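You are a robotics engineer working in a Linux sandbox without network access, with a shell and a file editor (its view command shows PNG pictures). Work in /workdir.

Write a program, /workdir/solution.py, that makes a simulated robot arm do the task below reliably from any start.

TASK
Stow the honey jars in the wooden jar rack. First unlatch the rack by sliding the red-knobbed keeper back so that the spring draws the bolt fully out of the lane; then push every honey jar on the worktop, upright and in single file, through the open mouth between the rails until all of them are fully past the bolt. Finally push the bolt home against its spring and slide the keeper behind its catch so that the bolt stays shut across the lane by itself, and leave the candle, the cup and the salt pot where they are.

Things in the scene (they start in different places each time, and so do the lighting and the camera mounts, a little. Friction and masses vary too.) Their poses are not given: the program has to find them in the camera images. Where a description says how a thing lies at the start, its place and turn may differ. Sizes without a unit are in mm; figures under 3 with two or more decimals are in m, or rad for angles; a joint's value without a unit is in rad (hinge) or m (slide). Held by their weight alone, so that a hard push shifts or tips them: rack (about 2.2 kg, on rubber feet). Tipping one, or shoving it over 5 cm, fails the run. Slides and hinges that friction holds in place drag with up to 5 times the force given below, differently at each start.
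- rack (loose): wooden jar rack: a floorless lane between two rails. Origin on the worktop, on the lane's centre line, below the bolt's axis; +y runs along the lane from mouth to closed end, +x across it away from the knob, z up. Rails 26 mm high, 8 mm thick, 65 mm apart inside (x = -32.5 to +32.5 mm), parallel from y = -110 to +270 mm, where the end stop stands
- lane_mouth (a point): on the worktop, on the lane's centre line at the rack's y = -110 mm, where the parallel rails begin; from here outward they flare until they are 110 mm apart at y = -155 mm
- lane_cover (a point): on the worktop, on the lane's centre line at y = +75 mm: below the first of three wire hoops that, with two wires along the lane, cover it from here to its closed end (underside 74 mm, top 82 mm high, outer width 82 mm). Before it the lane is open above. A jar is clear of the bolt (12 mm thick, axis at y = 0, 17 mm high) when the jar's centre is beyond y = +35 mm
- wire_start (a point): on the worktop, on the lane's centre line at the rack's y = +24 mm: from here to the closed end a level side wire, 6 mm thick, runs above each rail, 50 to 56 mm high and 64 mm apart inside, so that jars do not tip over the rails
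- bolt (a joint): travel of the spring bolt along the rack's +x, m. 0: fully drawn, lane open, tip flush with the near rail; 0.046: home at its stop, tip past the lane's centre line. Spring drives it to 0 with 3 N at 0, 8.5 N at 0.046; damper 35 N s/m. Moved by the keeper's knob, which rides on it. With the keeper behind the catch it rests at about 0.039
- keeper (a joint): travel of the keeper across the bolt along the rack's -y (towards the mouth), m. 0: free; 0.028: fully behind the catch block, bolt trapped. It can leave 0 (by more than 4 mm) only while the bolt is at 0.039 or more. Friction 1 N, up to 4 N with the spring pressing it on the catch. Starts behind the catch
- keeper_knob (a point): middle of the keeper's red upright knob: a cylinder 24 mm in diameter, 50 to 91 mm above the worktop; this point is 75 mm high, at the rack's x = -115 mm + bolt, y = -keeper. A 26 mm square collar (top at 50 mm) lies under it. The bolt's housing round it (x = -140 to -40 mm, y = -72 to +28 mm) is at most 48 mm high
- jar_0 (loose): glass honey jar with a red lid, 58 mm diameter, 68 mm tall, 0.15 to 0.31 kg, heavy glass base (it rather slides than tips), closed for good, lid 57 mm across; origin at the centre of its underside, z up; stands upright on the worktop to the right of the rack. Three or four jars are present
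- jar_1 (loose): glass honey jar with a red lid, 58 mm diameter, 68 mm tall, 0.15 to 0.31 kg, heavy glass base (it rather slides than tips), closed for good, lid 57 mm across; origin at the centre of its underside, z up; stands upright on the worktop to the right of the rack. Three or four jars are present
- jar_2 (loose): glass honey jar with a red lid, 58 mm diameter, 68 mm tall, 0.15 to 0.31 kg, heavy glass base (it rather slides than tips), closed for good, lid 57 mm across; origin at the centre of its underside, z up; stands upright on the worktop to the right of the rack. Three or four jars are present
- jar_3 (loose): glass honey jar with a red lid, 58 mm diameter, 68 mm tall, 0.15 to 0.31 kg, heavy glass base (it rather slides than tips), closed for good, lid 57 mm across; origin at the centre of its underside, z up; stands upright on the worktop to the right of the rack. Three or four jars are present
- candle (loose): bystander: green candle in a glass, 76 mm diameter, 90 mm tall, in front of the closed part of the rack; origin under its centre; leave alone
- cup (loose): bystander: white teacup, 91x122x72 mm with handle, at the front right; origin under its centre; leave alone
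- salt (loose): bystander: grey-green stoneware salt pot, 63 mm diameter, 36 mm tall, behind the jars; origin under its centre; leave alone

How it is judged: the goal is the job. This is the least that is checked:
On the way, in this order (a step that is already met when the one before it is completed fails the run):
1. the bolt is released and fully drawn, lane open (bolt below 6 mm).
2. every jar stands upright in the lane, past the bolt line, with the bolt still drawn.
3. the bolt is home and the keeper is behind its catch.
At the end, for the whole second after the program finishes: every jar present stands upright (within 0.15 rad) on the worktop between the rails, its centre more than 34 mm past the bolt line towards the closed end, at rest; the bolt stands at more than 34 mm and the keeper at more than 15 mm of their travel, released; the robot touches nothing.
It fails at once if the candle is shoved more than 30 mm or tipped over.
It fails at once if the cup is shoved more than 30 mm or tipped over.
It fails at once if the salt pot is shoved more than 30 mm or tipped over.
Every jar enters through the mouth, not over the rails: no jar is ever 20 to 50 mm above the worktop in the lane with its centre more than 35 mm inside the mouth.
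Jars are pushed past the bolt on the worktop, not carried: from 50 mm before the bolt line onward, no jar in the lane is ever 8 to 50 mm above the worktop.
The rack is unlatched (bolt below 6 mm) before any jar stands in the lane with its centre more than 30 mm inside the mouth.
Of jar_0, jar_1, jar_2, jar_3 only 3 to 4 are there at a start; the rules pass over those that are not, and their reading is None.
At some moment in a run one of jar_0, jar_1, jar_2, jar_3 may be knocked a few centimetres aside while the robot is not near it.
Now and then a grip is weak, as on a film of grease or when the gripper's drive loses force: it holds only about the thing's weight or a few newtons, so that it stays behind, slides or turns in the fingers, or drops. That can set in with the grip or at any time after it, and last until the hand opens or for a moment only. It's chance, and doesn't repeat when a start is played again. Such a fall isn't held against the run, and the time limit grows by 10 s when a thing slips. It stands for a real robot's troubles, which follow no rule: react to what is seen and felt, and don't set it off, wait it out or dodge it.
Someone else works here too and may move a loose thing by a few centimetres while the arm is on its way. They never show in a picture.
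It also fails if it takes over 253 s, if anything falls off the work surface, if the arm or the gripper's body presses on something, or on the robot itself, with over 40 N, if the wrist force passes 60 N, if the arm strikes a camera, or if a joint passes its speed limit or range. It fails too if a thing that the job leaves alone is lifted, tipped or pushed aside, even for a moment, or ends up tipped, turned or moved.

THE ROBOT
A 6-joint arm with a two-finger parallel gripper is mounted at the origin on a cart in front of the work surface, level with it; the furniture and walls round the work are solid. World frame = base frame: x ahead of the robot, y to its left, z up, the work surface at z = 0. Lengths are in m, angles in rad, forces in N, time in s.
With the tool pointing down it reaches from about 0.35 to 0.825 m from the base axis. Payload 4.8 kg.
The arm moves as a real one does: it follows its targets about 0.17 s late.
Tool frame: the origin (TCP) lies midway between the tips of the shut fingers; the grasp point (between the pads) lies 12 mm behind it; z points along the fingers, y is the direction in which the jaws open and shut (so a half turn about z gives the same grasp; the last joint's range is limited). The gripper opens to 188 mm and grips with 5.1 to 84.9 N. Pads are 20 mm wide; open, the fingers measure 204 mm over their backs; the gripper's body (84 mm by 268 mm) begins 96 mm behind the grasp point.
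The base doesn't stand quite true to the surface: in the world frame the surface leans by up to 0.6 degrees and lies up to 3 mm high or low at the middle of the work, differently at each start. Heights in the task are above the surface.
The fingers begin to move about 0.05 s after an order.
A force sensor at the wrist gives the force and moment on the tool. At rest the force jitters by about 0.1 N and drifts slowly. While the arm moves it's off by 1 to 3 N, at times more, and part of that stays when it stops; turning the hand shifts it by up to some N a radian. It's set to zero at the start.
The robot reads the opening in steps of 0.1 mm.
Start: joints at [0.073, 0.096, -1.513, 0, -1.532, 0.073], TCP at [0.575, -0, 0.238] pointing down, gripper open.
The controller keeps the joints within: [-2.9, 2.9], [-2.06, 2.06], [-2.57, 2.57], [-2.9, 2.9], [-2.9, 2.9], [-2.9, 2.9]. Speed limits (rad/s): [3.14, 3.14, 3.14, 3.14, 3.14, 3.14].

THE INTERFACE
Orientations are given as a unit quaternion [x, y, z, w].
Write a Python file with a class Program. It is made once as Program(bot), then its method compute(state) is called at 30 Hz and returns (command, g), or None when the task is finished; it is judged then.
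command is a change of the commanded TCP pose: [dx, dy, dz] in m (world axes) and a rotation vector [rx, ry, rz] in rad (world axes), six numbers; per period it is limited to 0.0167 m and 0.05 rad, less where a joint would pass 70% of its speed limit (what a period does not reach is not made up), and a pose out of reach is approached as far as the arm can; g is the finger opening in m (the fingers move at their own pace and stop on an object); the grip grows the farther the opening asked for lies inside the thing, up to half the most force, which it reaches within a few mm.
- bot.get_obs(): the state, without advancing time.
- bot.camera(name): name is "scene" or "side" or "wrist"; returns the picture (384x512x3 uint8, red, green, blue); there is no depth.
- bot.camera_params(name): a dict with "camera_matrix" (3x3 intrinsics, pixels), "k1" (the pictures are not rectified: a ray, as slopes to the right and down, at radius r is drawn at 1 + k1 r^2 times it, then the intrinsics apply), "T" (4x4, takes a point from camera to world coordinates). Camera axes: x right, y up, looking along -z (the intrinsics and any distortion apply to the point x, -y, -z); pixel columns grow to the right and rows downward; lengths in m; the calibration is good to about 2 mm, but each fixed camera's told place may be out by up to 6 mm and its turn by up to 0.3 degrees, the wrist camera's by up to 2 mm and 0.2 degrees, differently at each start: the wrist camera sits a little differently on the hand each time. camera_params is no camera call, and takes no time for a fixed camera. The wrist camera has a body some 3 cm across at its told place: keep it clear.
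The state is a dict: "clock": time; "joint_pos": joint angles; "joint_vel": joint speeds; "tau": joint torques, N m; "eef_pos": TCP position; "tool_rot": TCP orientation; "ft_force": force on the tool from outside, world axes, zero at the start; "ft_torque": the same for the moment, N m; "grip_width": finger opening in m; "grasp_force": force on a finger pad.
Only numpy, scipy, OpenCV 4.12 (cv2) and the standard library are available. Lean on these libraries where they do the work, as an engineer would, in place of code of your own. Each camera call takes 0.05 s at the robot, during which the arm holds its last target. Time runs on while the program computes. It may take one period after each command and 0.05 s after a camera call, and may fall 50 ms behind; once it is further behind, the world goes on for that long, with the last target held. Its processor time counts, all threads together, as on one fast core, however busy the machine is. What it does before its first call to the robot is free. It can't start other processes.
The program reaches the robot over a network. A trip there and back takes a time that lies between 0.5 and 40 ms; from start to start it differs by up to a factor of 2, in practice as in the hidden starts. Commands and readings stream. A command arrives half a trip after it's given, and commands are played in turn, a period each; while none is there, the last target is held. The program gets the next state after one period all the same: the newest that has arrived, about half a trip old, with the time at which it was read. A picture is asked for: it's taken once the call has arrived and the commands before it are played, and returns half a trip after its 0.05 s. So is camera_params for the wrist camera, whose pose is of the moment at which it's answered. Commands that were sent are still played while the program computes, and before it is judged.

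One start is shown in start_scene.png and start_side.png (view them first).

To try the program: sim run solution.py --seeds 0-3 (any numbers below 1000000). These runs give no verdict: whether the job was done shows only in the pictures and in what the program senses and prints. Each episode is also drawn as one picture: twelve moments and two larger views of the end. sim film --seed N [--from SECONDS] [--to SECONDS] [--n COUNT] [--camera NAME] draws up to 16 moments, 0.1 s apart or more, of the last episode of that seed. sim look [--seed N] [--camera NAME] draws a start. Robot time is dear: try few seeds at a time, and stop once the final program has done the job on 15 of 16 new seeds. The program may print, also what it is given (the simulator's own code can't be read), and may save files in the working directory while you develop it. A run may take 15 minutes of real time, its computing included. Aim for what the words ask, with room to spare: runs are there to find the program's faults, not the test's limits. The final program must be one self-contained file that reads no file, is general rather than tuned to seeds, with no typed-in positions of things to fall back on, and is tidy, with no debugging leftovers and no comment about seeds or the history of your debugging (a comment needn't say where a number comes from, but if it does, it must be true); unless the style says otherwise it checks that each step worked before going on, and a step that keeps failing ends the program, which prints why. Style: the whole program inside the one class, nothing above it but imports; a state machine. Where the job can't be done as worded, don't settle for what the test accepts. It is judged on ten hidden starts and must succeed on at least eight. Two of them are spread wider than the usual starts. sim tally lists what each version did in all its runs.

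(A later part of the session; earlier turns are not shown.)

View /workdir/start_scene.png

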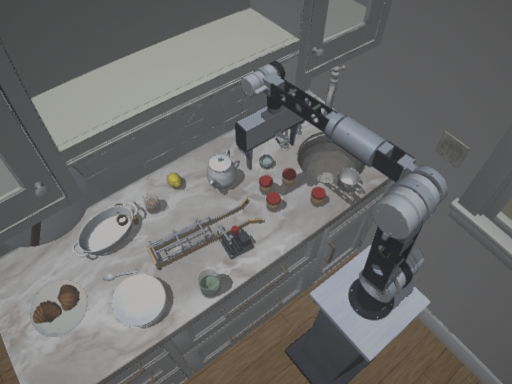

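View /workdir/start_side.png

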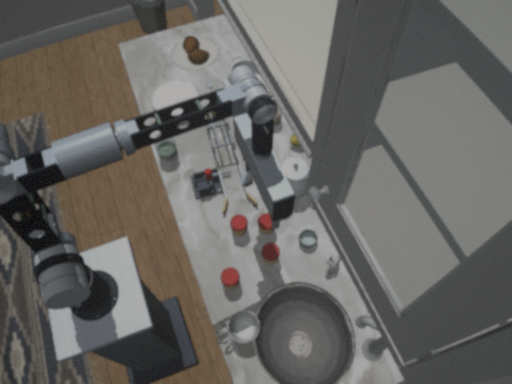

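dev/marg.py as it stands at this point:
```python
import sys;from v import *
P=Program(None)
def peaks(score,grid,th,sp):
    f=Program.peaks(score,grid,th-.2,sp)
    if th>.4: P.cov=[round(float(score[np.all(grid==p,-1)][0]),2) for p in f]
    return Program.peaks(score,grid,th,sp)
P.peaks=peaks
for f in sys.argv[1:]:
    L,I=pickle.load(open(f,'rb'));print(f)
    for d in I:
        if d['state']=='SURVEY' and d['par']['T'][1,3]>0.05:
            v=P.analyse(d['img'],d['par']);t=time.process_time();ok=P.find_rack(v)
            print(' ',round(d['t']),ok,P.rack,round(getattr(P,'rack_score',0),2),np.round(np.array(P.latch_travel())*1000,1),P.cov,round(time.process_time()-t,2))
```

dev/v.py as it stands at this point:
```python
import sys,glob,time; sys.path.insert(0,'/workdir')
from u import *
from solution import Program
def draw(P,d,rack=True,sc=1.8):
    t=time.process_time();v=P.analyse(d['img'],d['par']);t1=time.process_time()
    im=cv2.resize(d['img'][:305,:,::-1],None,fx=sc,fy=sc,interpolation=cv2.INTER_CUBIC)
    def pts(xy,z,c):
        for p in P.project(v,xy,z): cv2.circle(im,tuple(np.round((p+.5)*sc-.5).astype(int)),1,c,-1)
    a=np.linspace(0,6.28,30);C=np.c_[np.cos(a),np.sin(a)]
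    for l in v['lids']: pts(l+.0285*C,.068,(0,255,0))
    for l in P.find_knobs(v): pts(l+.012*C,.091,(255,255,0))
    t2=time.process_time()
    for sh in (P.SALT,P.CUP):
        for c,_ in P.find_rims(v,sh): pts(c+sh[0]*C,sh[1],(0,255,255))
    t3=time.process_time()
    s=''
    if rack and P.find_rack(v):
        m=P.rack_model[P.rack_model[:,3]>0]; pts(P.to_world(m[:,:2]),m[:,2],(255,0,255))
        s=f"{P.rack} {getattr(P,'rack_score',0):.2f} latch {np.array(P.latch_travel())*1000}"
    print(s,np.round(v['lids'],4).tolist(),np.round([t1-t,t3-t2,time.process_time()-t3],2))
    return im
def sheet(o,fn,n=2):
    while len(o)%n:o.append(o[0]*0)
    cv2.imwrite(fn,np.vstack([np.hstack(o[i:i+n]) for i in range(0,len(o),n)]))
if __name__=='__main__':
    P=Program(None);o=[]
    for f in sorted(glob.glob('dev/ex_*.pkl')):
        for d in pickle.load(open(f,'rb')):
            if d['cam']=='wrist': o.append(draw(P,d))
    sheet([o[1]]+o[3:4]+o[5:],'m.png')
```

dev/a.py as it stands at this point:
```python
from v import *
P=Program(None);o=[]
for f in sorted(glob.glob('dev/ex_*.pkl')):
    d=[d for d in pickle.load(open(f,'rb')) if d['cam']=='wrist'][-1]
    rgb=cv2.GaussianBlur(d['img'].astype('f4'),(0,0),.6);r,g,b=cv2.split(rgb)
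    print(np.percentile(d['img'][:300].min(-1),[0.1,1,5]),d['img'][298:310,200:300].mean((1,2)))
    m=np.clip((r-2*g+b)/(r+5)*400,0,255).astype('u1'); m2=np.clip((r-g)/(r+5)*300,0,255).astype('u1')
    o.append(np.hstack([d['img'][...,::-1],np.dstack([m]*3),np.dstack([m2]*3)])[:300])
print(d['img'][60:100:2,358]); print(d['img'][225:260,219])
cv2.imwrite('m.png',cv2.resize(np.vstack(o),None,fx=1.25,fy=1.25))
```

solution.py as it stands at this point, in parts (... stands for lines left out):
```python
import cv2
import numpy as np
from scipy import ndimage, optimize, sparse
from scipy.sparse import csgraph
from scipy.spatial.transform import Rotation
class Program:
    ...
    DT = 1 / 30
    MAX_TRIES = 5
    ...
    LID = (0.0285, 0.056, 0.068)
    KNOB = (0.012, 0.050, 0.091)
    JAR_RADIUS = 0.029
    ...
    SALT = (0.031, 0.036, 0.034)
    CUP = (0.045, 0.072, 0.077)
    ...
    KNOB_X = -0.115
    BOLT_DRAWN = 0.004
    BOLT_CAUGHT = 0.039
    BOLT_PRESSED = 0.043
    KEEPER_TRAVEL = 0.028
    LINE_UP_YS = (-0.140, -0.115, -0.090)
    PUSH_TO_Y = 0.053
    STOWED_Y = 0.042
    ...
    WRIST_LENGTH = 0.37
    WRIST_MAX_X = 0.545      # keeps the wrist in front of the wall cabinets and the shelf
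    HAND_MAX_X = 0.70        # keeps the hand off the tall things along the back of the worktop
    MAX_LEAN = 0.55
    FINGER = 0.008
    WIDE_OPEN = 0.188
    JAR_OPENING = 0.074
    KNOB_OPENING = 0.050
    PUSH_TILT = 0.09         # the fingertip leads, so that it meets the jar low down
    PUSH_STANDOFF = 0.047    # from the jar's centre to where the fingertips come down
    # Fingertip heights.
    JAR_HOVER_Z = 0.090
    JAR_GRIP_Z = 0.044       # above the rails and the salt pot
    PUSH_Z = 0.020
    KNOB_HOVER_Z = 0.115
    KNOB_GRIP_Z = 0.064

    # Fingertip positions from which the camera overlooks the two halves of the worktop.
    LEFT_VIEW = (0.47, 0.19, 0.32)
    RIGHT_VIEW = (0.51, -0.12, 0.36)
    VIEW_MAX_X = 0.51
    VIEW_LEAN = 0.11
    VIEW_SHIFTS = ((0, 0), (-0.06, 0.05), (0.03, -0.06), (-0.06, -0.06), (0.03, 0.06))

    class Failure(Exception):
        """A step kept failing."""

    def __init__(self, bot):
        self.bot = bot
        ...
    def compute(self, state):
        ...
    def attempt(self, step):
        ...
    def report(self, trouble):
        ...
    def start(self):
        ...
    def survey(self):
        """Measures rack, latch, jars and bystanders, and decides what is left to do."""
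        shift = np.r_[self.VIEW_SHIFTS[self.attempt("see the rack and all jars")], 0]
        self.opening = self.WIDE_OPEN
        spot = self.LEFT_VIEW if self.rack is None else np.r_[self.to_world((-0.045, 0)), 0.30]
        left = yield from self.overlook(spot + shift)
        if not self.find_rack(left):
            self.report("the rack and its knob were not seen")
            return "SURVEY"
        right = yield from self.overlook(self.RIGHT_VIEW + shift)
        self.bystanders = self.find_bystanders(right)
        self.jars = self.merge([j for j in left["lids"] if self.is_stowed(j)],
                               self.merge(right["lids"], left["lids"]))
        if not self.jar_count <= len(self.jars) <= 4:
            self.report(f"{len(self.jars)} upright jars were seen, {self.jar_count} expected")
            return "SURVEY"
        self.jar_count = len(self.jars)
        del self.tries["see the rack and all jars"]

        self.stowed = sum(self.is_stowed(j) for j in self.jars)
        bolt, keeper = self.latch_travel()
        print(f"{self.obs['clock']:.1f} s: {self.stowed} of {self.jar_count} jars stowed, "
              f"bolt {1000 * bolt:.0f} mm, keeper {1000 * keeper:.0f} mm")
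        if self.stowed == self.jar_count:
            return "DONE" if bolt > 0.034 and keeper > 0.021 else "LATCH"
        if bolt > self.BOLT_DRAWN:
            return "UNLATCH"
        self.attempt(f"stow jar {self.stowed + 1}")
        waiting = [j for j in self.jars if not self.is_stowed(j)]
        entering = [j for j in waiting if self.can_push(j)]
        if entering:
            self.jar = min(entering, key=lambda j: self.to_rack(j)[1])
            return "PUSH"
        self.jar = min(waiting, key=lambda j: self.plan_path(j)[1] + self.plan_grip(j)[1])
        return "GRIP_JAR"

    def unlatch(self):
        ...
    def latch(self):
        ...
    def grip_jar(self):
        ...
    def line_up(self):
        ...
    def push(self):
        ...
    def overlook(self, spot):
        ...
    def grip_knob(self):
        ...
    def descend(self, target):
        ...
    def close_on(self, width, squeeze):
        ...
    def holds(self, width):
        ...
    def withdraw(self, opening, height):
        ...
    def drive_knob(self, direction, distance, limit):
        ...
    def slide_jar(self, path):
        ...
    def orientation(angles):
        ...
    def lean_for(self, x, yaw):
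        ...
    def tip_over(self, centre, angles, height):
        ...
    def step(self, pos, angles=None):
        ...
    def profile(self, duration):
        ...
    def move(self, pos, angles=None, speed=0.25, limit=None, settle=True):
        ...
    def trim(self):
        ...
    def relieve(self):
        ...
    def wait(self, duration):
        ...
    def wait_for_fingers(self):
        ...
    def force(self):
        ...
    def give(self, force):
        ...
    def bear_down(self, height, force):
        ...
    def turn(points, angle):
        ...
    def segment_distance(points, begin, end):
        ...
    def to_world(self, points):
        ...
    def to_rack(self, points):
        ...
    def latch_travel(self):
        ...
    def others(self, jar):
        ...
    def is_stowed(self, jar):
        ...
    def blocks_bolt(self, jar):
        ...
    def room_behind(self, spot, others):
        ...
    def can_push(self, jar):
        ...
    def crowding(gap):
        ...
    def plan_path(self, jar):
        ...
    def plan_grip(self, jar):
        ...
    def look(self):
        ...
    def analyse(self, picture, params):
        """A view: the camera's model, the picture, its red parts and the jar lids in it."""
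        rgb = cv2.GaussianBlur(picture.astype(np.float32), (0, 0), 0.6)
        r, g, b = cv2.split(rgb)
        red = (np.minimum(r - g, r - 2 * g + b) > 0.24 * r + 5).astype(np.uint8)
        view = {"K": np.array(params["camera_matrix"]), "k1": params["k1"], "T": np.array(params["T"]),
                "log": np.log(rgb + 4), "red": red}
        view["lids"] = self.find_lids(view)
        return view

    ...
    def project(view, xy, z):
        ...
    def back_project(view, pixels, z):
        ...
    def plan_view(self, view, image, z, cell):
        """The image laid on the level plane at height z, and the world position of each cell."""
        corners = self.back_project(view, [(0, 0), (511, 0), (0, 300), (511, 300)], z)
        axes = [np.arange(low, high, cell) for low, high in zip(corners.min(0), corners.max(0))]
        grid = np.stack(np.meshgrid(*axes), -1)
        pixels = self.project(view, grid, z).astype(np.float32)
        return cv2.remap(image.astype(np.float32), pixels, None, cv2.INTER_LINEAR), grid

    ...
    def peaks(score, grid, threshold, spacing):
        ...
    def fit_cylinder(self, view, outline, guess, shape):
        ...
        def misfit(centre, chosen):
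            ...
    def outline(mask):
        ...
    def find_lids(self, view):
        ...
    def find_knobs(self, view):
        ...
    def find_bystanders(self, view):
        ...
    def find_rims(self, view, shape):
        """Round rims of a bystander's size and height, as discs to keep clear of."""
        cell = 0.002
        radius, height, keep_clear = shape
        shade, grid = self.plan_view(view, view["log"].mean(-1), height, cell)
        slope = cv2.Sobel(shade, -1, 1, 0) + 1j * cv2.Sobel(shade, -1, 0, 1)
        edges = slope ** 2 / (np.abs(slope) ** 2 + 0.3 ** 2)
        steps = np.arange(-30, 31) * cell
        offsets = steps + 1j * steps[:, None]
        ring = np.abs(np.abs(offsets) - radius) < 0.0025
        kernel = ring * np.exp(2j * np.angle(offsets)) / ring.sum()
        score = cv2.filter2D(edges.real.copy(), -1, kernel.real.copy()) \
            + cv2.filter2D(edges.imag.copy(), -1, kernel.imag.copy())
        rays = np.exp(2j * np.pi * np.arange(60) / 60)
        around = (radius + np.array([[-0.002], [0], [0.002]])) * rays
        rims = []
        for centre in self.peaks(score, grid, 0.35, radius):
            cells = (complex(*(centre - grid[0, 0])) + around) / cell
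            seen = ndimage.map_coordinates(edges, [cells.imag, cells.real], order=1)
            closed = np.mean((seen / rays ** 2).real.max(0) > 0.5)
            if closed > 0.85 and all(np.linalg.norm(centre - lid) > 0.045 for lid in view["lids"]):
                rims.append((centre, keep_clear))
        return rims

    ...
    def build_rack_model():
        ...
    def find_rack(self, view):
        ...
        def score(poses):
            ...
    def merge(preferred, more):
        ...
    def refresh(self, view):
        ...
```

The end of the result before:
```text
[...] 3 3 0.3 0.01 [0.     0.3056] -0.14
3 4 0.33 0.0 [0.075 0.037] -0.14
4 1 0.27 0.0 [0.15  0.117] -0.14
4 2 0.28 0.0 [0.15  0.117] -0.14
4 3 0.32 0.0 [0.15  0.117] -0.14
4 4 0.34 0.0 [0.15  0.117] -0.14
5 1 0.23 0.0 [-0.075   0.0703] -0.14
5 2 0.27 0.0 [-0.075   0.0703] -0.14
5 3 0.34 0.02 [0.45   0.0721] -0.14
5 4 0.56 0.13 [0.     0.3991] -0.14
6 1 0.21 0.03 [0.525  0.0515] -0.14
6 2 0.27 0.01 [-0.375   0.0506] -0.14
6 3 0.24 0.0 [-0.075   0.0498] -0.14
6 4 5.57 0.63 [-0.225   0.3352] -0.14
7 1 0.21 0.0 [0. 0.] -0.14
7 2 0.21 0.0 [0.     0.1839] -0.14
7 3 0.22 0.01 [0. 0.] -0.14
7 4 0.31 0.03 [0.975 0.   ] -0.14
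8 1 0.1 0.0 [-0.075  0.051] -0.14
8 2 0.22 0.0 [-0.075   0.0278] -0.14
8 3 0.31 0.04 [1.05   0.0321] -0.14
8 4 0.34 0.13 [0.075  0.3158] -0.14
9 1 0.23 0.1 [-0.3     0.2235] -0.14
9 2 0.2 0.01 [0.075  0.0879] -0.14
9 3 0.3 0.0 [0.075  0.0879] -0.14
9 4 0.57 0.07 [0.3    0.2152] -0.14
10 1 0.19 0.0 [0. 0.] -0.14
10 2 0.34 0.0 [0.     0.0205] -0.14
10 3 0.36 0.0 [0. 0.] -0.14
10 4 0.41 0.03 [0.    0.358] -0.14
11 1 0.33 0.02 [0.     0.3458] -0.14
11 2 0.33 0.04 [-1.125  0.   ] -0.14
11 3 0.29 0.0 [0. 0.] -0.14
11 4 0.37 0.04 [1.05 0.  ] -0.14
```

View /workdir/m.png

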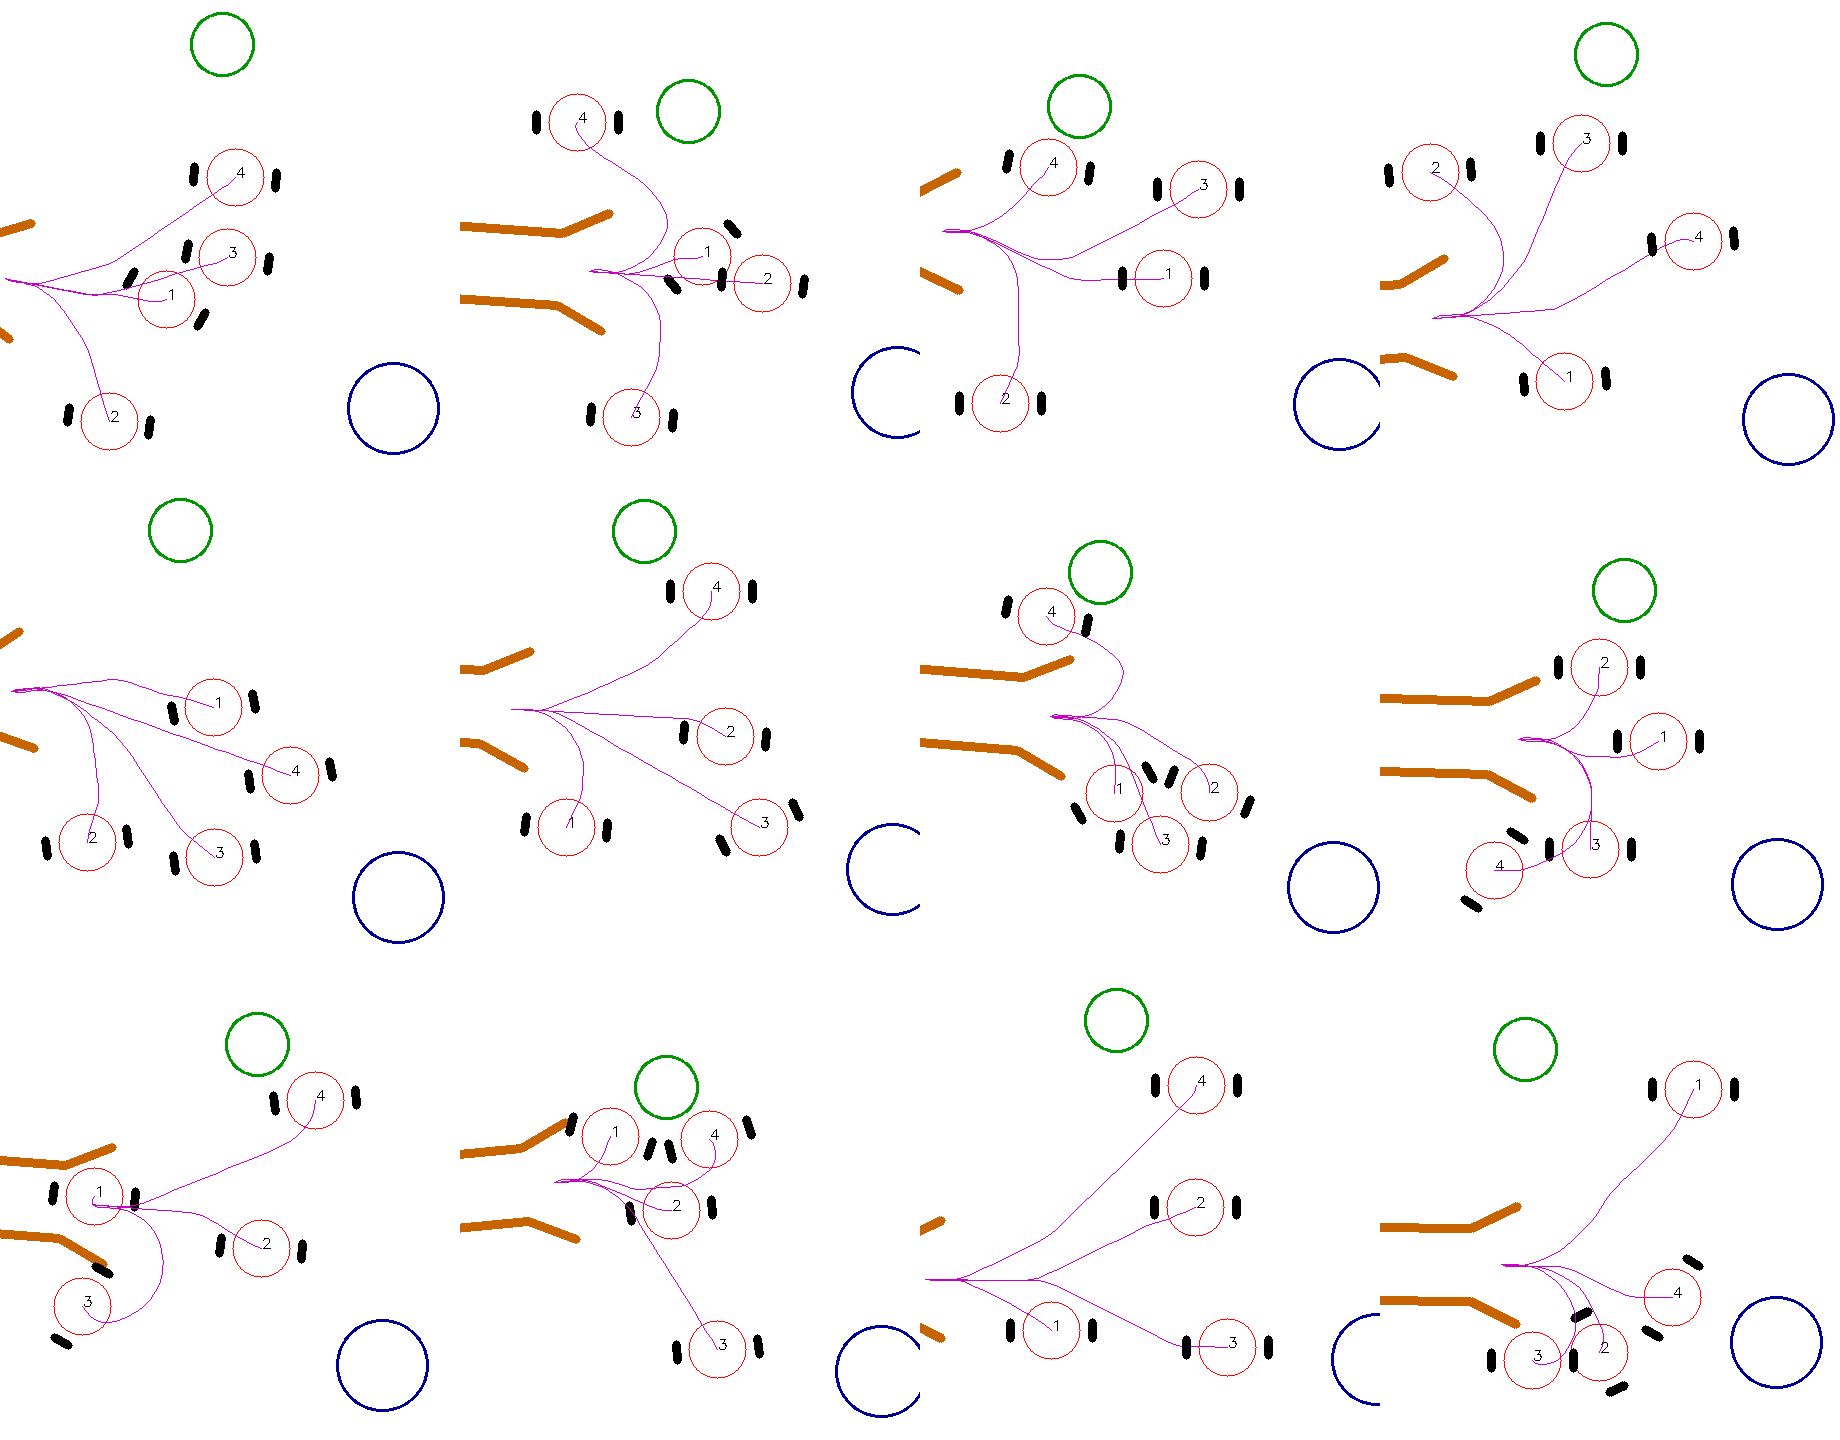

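```bash
cd /workdir; mkdir -p dev/old; mv dev/run_* dev/old; cat solution.py dev/tail.py > dev/dbg.py; time sim run dev/dbg.py --seeds 6,8,9,10; python3 dev/marg.py dev/run_*
```

```text
seed 6: ran (115.31 s, 2.27 s of it while the program computed)
  peaks (forces smoothed over 0.04 s; joint_speed as a share of its limit): {'wrist_N': 19.99, 'joint_speed': 0.28}; upsets: ['jar_0 knocked at 18.4 s']
  printed:
    4.4 s: 0 of 3 jars stowed, bolt 38 mm, keeper 25 mm
    23.4 s: 0 of 3 jars stowed, bolt -1 mm, keeper 0 mm
    46.7 s: 1 of 3 jars stowed, bolt -1 mm, keeper -0 mm
    70.5 s: 2 of 3 jars stowed, bolt -1 mm, keeper 0 mm
    95.2 s: 3 of 3 jars stowed, bolt -1 mm, keeper 0 mm
    113.5 s: 3 of 3 jars stowed, bolt 38 mm, keeper 28 mm
    run_22087_1692 rack [ 0.6     0.2473 -0.0204] jars [[0.0, 52.0], [1.0, 109.0], [4.0, 166.0]] by [[0.714, -0.03], [0.376, -0.312], [0.376, -0.312]]
seed 8: ran (111.92 s, 2.27 s of it while the program computed)
  peaks (forces smoothed over 0.04 s; joint_speed as a share of its limit): {'wrist_N': 20.02, 'joint_speed': 0.3}; upsets: ['jar_2 knocked at 14.5 s', 'jar_0 was moved 16 mm at 23.4 s']
  printed:
    4.5 s: 0 of 3 jars stowed, bolt 38 mm, keeper 20 mm
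    21.8 s: 0 of 3 jars stowed, bolt 1 mm, keeper -1 mm
    24.1 s, GRIP_JAR: the jars have shifted
    44.7 s: 1 of 3 jars stowed, bolt 0 mm, keeper -1 mm
    69.1 s: 2 of 3 jars stowed, bolt 1 mm, keeper -1 mm
    93.5 s: 3 of 3 jars stowed, bolt 1 mm, keeper -1 mm
    110.2 s: 3 of 3 jars stowed, bolt 39 mm, keeper 27 mm
    run_22089_1695 rack [ 0.5419  0.15   -0.0019] jars [[5.0, 50.0], [1.0, 107.0], [-5.0, 163.0]] by [[0.707, -0.02], [0.375, -0.28]]
seed 9: ran (138.25 s, 3.02 s of it while the program computed)
  peaks (forces smoothed over 0.04 s; joint_speed as a share of its limit): {'wrist_N': 17.54, 'joint_speed': 0.3}; upsets: ['jar_0 was moved 22 mm at 25.5 s', 'jar_3 knocked at 37.8 s']
  printed:
    4.6 s: 0 of 4 jars stowed, bolt 38 mm, keeper 26 mm
    23.5 s: 0 of 4 jars stowed, bolt -0 mm, keeper -1 mm
    45.9 s: 1 of 4 jars stowed, bolt -0 mm, keeper -1 mm
    69.7 s: 2 of 4 jars stowed, bolt -2 mm, keeper -1 mm
    93.9 s: 3 of 4 jars stowed, bolt -0 mm, keeper -1 mm
    118.3 s: 4 of 4 jars stowed, bolt -1 mm, keeper -1 mm
    136.5 s: 4 of 4 jars stowed, bolt 37 mm, keeper 29 mm
    run_22131_1697 rack [0.5772 0.2524 0.075 ] jars [[3.0, 50.0], [-5.0, 219.0], [4.0, 106.0], [-1.0, 166.0]] by [[0.704, -0.09], [0.368, -0.292]]
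seed 10: ran (139.72 s, 3.02 s of it while the program computed)
  peaks (forces smoothed over 0.04 s; joint_speed as a share of its limit): {'wrist_N': 17.26, 'joint_speed': 0.3}; upsets: ['jar_1 knocked at 15.1 s']
  printed:
    4.7 s: 0 of 4 jars stowed, bolt 39 mm, keeper 21 mm
    22.4 s: 0 of 4 jars stowed, bolt -0 mm, keeper -0 mm
    45.8 s: 1 of 4 jars stowed, bolt -0 mm, keeper -0 mm
    70.2 s: 2 of 4 jars stowed, bolt -0 mm, keeper -0 mm
    95.2 s: 3 of 4 jars stowed, bolt -0 mm, keeper -0 mm
    120.5 s: 4 of 4 jars stowed, bolt -0 mm, keeper -1 mm
    138.0 s: 4 of 4 jars stowed, bolt 39 mm, keeper 28 mm
    run_22115_1696 rack [ 0.5687  0.2438 -0.0749] jars [[3.0, 52.0], [4.0, 223.0], [1.0, 109.0], [-5.0, 166.0]] by [[0.751, -0.014]]
seed 6 drawn, picture: /workdir/pics/film_13_6.png
seed 8 drawn, picture: /workdir/pics/film_13_8.png
seed 9 drawn, picture: /workdir/pics/film_13_9.png
seed 10 drawn, picture: /workdir/pics/film_13_10.png
4 run
dev/run_22087_1692.pkl
  2 True [ 0.599   0.2489 -0.0237] 0 [38.3 24.7] [0.99, 0.99, 0.98] 0.08
  21 True [ 0.5994  0.2486 -0.0206] 0 [-1.2  0.1] [0.99, 0.99, 0.33] 0.16
  44 True [ 0.5994  0.2481 -0.0219] 0 [-1.1 -0. ] [0.98, 0.92, 0.27] 0.15
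  68 True [ 0.5992  0.2484 -0.0214] 0 [-1.1  0.1] [0.94, 0.73, 0.3] 0.14
  93 True [ 0.5993  0.2485 -0.0214] 0 [-1.3  0.2] [0.95, 0.74, 0.62] 0.09
  111 True [ 0.6     0.2473 -0.0204] 0 [38.2 28. ] [0.94, 0.73, 0.61] 0.15
dev/run_22089_1695.pkl
  2 True [ 0.5425  0.1499 -0.0015] 0 [38.5 20.2] [0.98, 0.98, 0.62] 0.09
  20 True [ 0.5422  0.1497 -0.0021] 0 [ 0.6 -0.9] [0.99, 0.98, 0.95, 0.27] 0.09
  43 True [ 0.5419  0.1498 -0.001 ] 0 [ 0.3 -1.3] [0.99, 0.95, 0.95, 0.27] 0.09
  67 True [ 0.5418  0.1499 -0.0016] 0 [ 0.7 -0.9] [0.99, 0.94, 0.73, 0.27] 0.1
  91 True [ 0.5418  0.15   -0.0025] 0 [ 0.5 -0.8] [0.94, 0.7, 0.61, 0.27] 0.09
  108 True [ 0.5419  0.15   -0.0019] 0 [38.7 27. ] [0.95, 0.74, 0.64] 0.09
dev/run_22115_1696.pkl
  2 True [ 0.5681  0.2447 -0.0744] 0 [38.7 20.7] [0.99, 0.98, 0.98, 0.41] 0.16
  20 True [ 0.5686  0.2443 -0.075 ] 0 [-0.2 -0.2] [0.99, 0.98, 0.35, 0.26] 0.16
  43 True [ 0.5685  0.2443 -0.0754] 0 [-0.2 -0.3] [0.98, 0.92, 0.35, 0.27] 0.15
  68 True [ 0.5685  0.2444 -0.0747] 0 [-0.3 -0.3] [0.93, 0.73, 0.36, 0.27] 0.14
  93 True [ 0.5684  0.2443 -0.075 ] 0 [-0.2 -0.5] [0.93, 0.74, 0.61, 0.35, 0.27] 0.16
  118 True [ 0.5685  0.2442 -0.075 ] 0 [-0.2 -0.6] [0.92, 0.74, 0.73, 0.62, 0.26] 0.09
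  136 True [ 0.5687  0.2438 -0.0749] 0 [38.5 27.6] [0.93, 0.73, 0.72, 0.62] 0.09
dev/run_22131_1697.pkl
  2 True [0.5768 0.2531 0.0781] 0 [38.4 25.6] [0.97, 0.97, 0.96, 0.96] 0.08
  21 True [0.5774 0.2527 0.0761] 0 [-0.3 -1.3] [0.98, 0.97, 0.83, 0.54] 0.09
  43 True [0.5773 0.2526 0.0757] 0 [-0.4 -1.5] [0.98, 0.93, 0.81, 0.75] 0.09
  67 True [0.5772 0.2527 0.0756] 0 [-1.8 -0.8] [0.94, 0.81, 0.74, 0.69] 0.09
  91 True [0.5772 0.2526 0.0756] 0 [-0.2 -1.3] [0.93, 0.75, 0.7, 0.56] 0.09
  116 True [0.5772 0.2526 0.0755] 0 [-1.1 -0.9] [0.94, 0.71, 0.7, 0.58] 0.09
  134 True [0.5772 0.2524 0.075 ] 0 [36.6 28.7] [0.94, 0.71, 0.69, 0.57] 0.09

real	3m21.904s
user	0m0.025s
sys	0m0.021s
```

```bash
cd /workdir; cat > dev/a.py <<'E'
from v import *
o=[]
for f,ix in (('run_22131_1697',(11,-2,-1)),('run_22115_1696',(7,8,-2))):
    L,I=pickle.load(open(f'dev/{f}.pkl','rb'));W=[d for d in I if d['cam']=='wrist']
    for i in ix:
        P=Program(None);o.append(draw(P,W[i]))
        if i in(11,7): 
            v=P.analyse(W[i]['img'],W[i]['par']);o.append(cv2.resize(np.dstack([v['red'][:305]*255]*3),o[0].shape[1::-1]))
sheet(o,'m.png')
E
python3 dev/a.py
```

View /workdir/m.png

```text
[0.5772 0.2527 0.0756] 0.00 latch [-1.8155 -0.8448] [[0.5724, 0.3026], [0.4527, 0.037], [0.4583, -0.0526], [0.5676, 0.3575]] [0.07 0.12 0.11]
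[0.5772 0.2524 0.075 ] 0.00 latch [36.5757 28.7331] [[0.5769, 0.3024], [0.5562, 0.4706], [0.5734, 0.3585], [0.5638, 0.4183]] [0.06 0.1  0.09]
[0.5724 0.2582 0.0814] 0.00 latch [38.8816 30.2119] [] [0.04 0.13 0.08]
[ 0.5685  0.2443 -0.0754] 0.00 latch [-0.2011 -0.3209] [[0.4334, 0.0968], [0.5725, 0.2963]] [0.04 0.1  0.15]
[ 0.5647  0.246  -0.0752] 0.00 latch [0.0317 0.9154] [[0.4096, -0.0865], [0.6952, -0.0911]] [0.05 0.14 0.15]
[ 0.5687  0.2438 -0.0749] 0.00 latch [38.5285 27.5501] [[0.5758, 0.2956], [0.5892, 0.4658], [0.5777, 0.3529], [0.5766, 0.4099]] [0.05 0.09 0.08]
```

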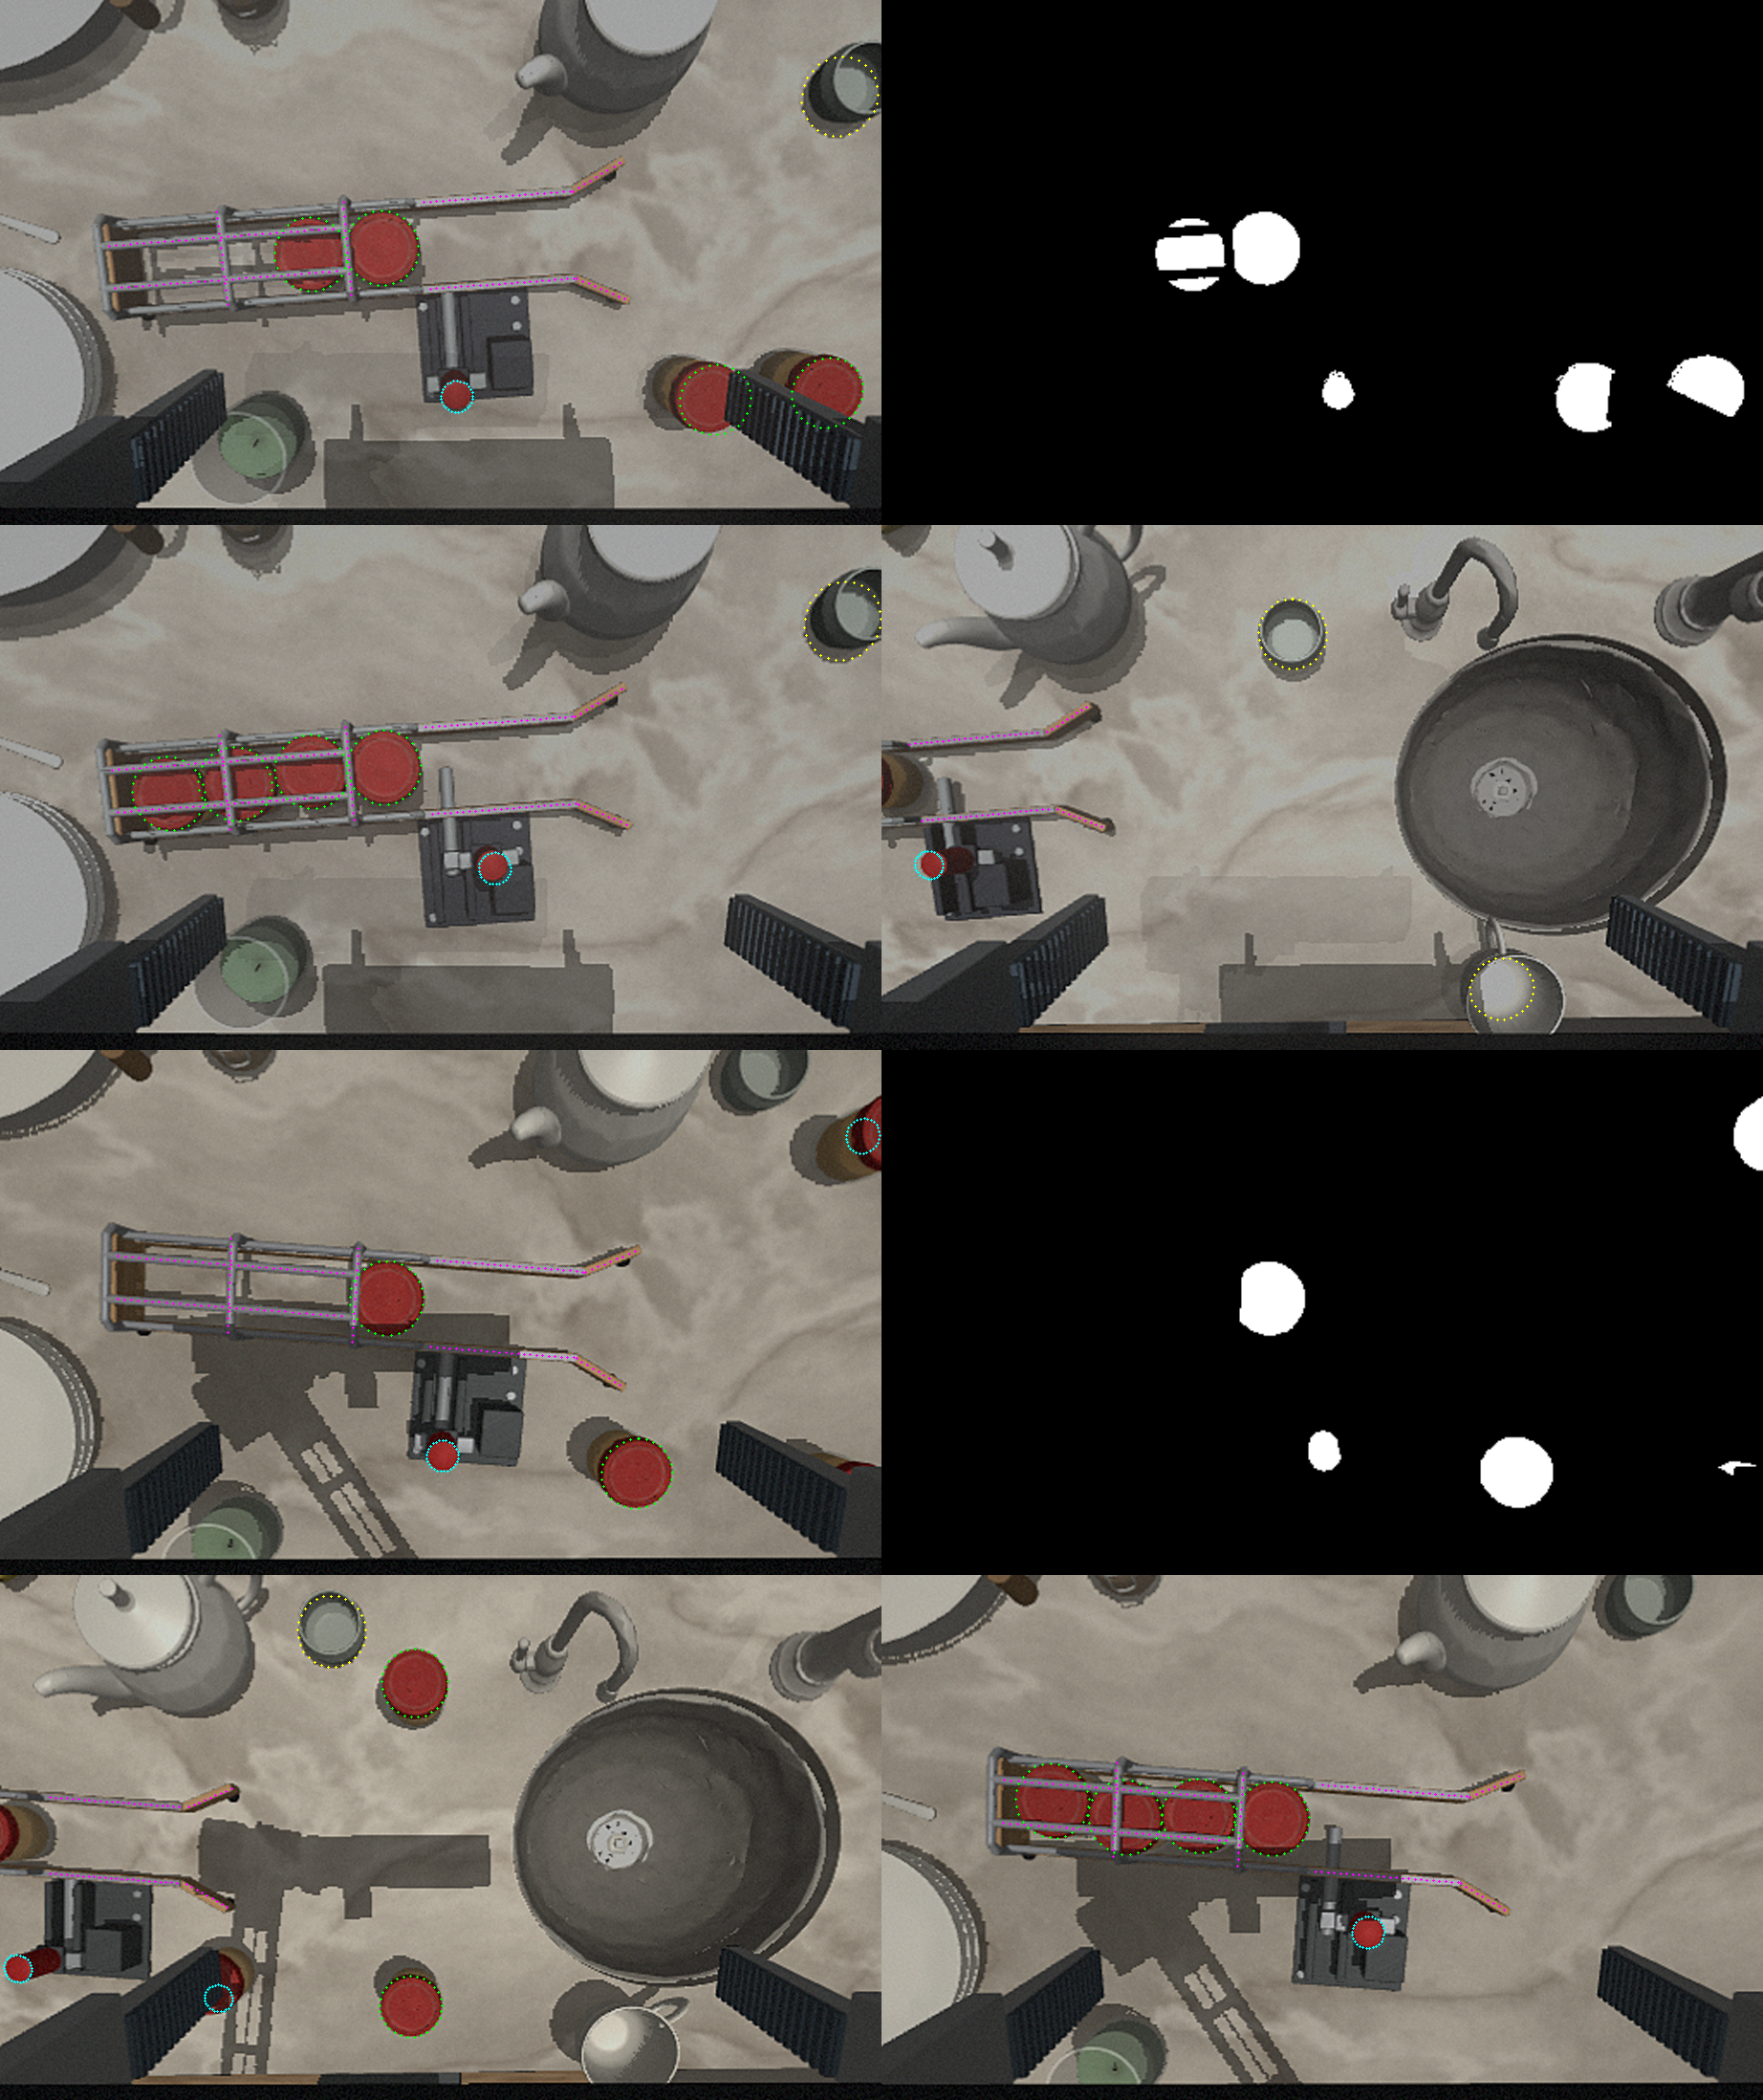

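```bash
cd /workdir && python3 - <<'E'
s=open('solution.py').read()
def rep(a,b):
    global s
    assert s.count(a)==1,a
    s=s.replace(a,b)
rep("0.24 * r + 5","0.16 * r + 5")
rep('''                               self.merge(right["lids"], left["lids"]))
''','''                               self.merge(right["lids"], left["lids"]))
        if len(self.jars) < 4:
            middle = yield from self.overlook(self.MIDDLE_VIEW + shift)
            self.jars = self.merge(self.jars, middle["lids"])
''')
rep('''    # Fingertip positions from which the camera overlooks the two halves of the worktop.
''','''    # Fingertip positions from which the camera overlooks the worktop; the middle one
    # shows what the fingers hide from the other two.
''')
rep("    RIGHT_VIEW = (0.51, -0.12, 0.36)\n","    MIDDLE_VIEW = (0.49, 0.03, 0.36)\n    RIGHT_VIEW = (0.51, -0.12, 0.36)\n")
rep('''            closed = np.mean((seen / rays ** 2).real.max(0) > 0.5)
            if closed > 0.85 and all(np.linalg.norm(centre - lid) > 0.045 for lid in view["lids"]):
''','''            follows = (seen / rays ** 2).real.max(0) > 0.5
            rows = self.project(view, centre + radius * np.c_[rays.real, rays.imag], height)[:, 1]
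            in_sight = (rows > 2) & (rows < self.HAND_ROW)
            closed = follows[in_sight].sum() / max(in_sight.sum(), 0.65 * len(rays))
            if closed > 0.85 and all(np.linalg.norm(centre - lid) > 0.045 for lid in view["lids"]):
''')
rep("[(0, 0), (511, 0), (0, 300), (511, 300)]","[(u, v) for u in (0, 511) for v in (0, self.HAND_ROW + 15)]")
rep("    VIEW_SHIFTS =","    HAND_ROW = 288           # the hand's body fills the wrist picture below about this row\n    VIEW_SHIFTS =")
open('solution.py','w').write(s)
E
cat > dev/a.py <<'E'
from v import *
for f in sorted(glob.glob('dev/old/run*')+glob.glob('dev/run*')):
    L,I=pickle.load(open(f,'rb'));P=Program(None);lat=[];by=[];n=[]
    for d in I:
        if d['cam']!='wrist':continue
        v=P.analyse(d['img'],d['par']);n.append(len(v['lids']))
        if d['state']=='SURVEY' and d['par']['T'][1,3]>0.05:
            assert P.find_rack(v);lat.append(np.round(np.array(P.latch_travel())*1000,1).tolist())
        elif d['state'] in('SURVEY','GRIP_JAR','LINE_UP'):
            by+=[(round(float(c[0]),2),round(float(c[1]),2),r) for c,r in P.find_bystanders(v)]
    from collections import Counter
    print(f,lat,'\n  ',dict(Counter(by)),'\n  ',n)
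E
python3 dev/a.py
```

```text
dev/old/run_21516_1382.pkl [[38.0, 27.3], [-0.7, 0.1], [-0.9, 0.1], [-0.7, 0.0], [-0.8, 0.1], [-0.9, -0.1], [38.2, 28.4]] 
   {(0.7, -0.06, 0.034): 10, (0.38, -0.29, 0.034): 7, (0.38, -0.29, 0.077): 2, (0.69, -0.07, 0.034): 1, (0.7, -0.07, 0.034): 2, (0.37, -0.29, 0.077): 5} 
   [4, 4, 0, 3, 4, 2, 2, 3, 4, 2, 3, 3, 3, 1, 2, 3, 2, 1, 2, 4, 1, 3, 4, 1]
dev/old/run_21744_1486.pkl [[38.4, 24.7], [-1.2, 0.9], [-1.0, 0.8], [-1.1, 0.7], [-1.1, 0.7], [38.2, 28.4]] 
   {(0.71, -0.03, 0.034): 5, (0.38, -0.31, 0.034): 3, (0.37, -0.31, 0.077): 2, (0.72, -0.03, 0.034): 3, (0.72, -0.02, 0.034): 3, (0.37, -0.31, 0.034): 2, (0.38, -0.31, 0.077): 4} 
   [3, 3, 0, 2, 3, 3, 1, 2, 2, 2, 2, 2, 1, 1, 2, 3, 0, 3, 3, 0]
dev/old/run_21744_1489.pkl [[37.9, 23.9], [-0.5, -0.4], [-0.5, -0.3], [-0.5, -0.3], [-0.4, -0.3], [38.1, 27.7]] 
   {(0.72, -0.0, 0.034): 4, (0.37, -0.29, 0.034): 5, (0.37, -0.29, 0.077): 5, (0.72, -0.01, 0.034): 2, (0.73, -0.0, 0.034): 1, (0.72, 0.01, 0.034): 1} 
   [3, 3, 0, 3, 3, 2, 2, 2, 3, 1, 2, 2, 2, 1, 2, 3, 1, 3, 3, 1]
dev/old/run_21745_1484.pkl [[38.4, 22.6], [-0.3, 0.3], [-0.3, 0.2], [-0.5, 0.2], [-0.5, 0.1], [38.4, 27.7]] 
   {(0.38, -0.27, 0.034): 6, (0.77, -0.04, 0.034): 2, (0.4, -0.26, 0.077): 1, (0.78, -0.04, 0.034): 5} 
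   [2, 3, 0, 3, 3, 1, 1, 3, 2, 1, 2, 3, 1, 1, 2, 3, 0, 3, 3, 0]
dev/old/run_21772_1491.pkl [[38.6, 22.7], [0.2, 2.0], [0.2, 2.1], [-0.0, 2.2], [0.1, 1.9], [0.1, 2.0], [38.5, 27.7]] 
   {(0.69, -0.07, 0.034): 6, (0.41, -0.29, 0.034): 5, (0.4, -0.29, 0.077): 6, (0.4, -0.29, 0.034): 2, (0.7, -0.06, 0.034): 1, (0.7, -0.07, 0.034): 2, (0.4, -0.3, 0.077): 1} 
   [3, 3, 0, 1, 3, 1, 1, 1, 2, 1, 2, 2, 1, 2, 1, 1, 2, 3, 0, 3, 3, 0]
dev/run_22087_1692.pkl [[38.4, 24.7], [-1.1, 0.3], [-1.1, 0.1], [-1.0, 0.1], [-1.1, 0.2], [38.2, 28.0]] 
   {(0.71, -0.03, 0.034): 5, (0.38, -0.31, 0.034): 4, (0.37, -0.31, 0.077): 1, (0.38, -0.31, 0.077): 5, (0.72, -0.03, 0.034): 3, (0.72, -0.02, 0.034): 3, (0.37, -0.31, 0.034): 1} 
   [3, 3, 0, 2, 3, 3, 1, 2, 2, 2, 2, 2, 1, 1, 2, 3, 0, 3, 3, 0]
dev/run_22089_1695.pkl [[38.5, 20.3], [0.3, -0.8], [0.3, -1.1], [0.7, -1.0], [0.6, -0.9], [38.8, 27.2]] 
   {(0.71, -0.02, 0.034): 8, (0.38, -0.28, 0.034): 3, (0.37, -0.28, 0.077): 6, (0.37, -0.28, 0.034): 3} 
   [3, 3, 1, 3, 3, 1, 1, 1, 3, 3, 2, 2, 3, 3, 1, 2, 3, 2, 3, 3, 2]
dev/run_22115_1696.pkl [[38.7, 20.8], [-0.2, -0.3], [-0.3, -0.3], [-0.4, -0.4], [-0.2, -0.4], [-0.2, -0.4], [38.7, 27.5]] 
   {(0.75, -0.01, 0.034): 4, (0.37, -0.28, 0.034): 1, (0.75, -0.02, 0.034): 4, (0.76, -0.02, 0.034): 1} 
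   [3, 3, 1, 2, 3, 1, 1, 2, 2, 1, 2, 2, 2, 1, 2, 3, 1, 1, 2, 4, 0, 3, 4, 0]
dev/run_22131_1697.pkl [[38.3, 25.4], [-0.3, -1.1], [-0.3, -1.1], [-0.2, -1.1], [-0.1, -1.1], [-0.3, -1.1], [38.4, 26.8]] 
   {(0.7, -0.09, 0.034): 8, (0.37, -0.29, 0.034): 5, (0.37, -0.29, 0.077): 7, (0.7, -0.08, 0.034): 1} 
   [4, 4, 2, 4, 4, 2, 2, 4, 3, 1, 2, 4, 2, 2, 2, 4, 1, 1, 2, 4, 0, 3, 4, 0]
```

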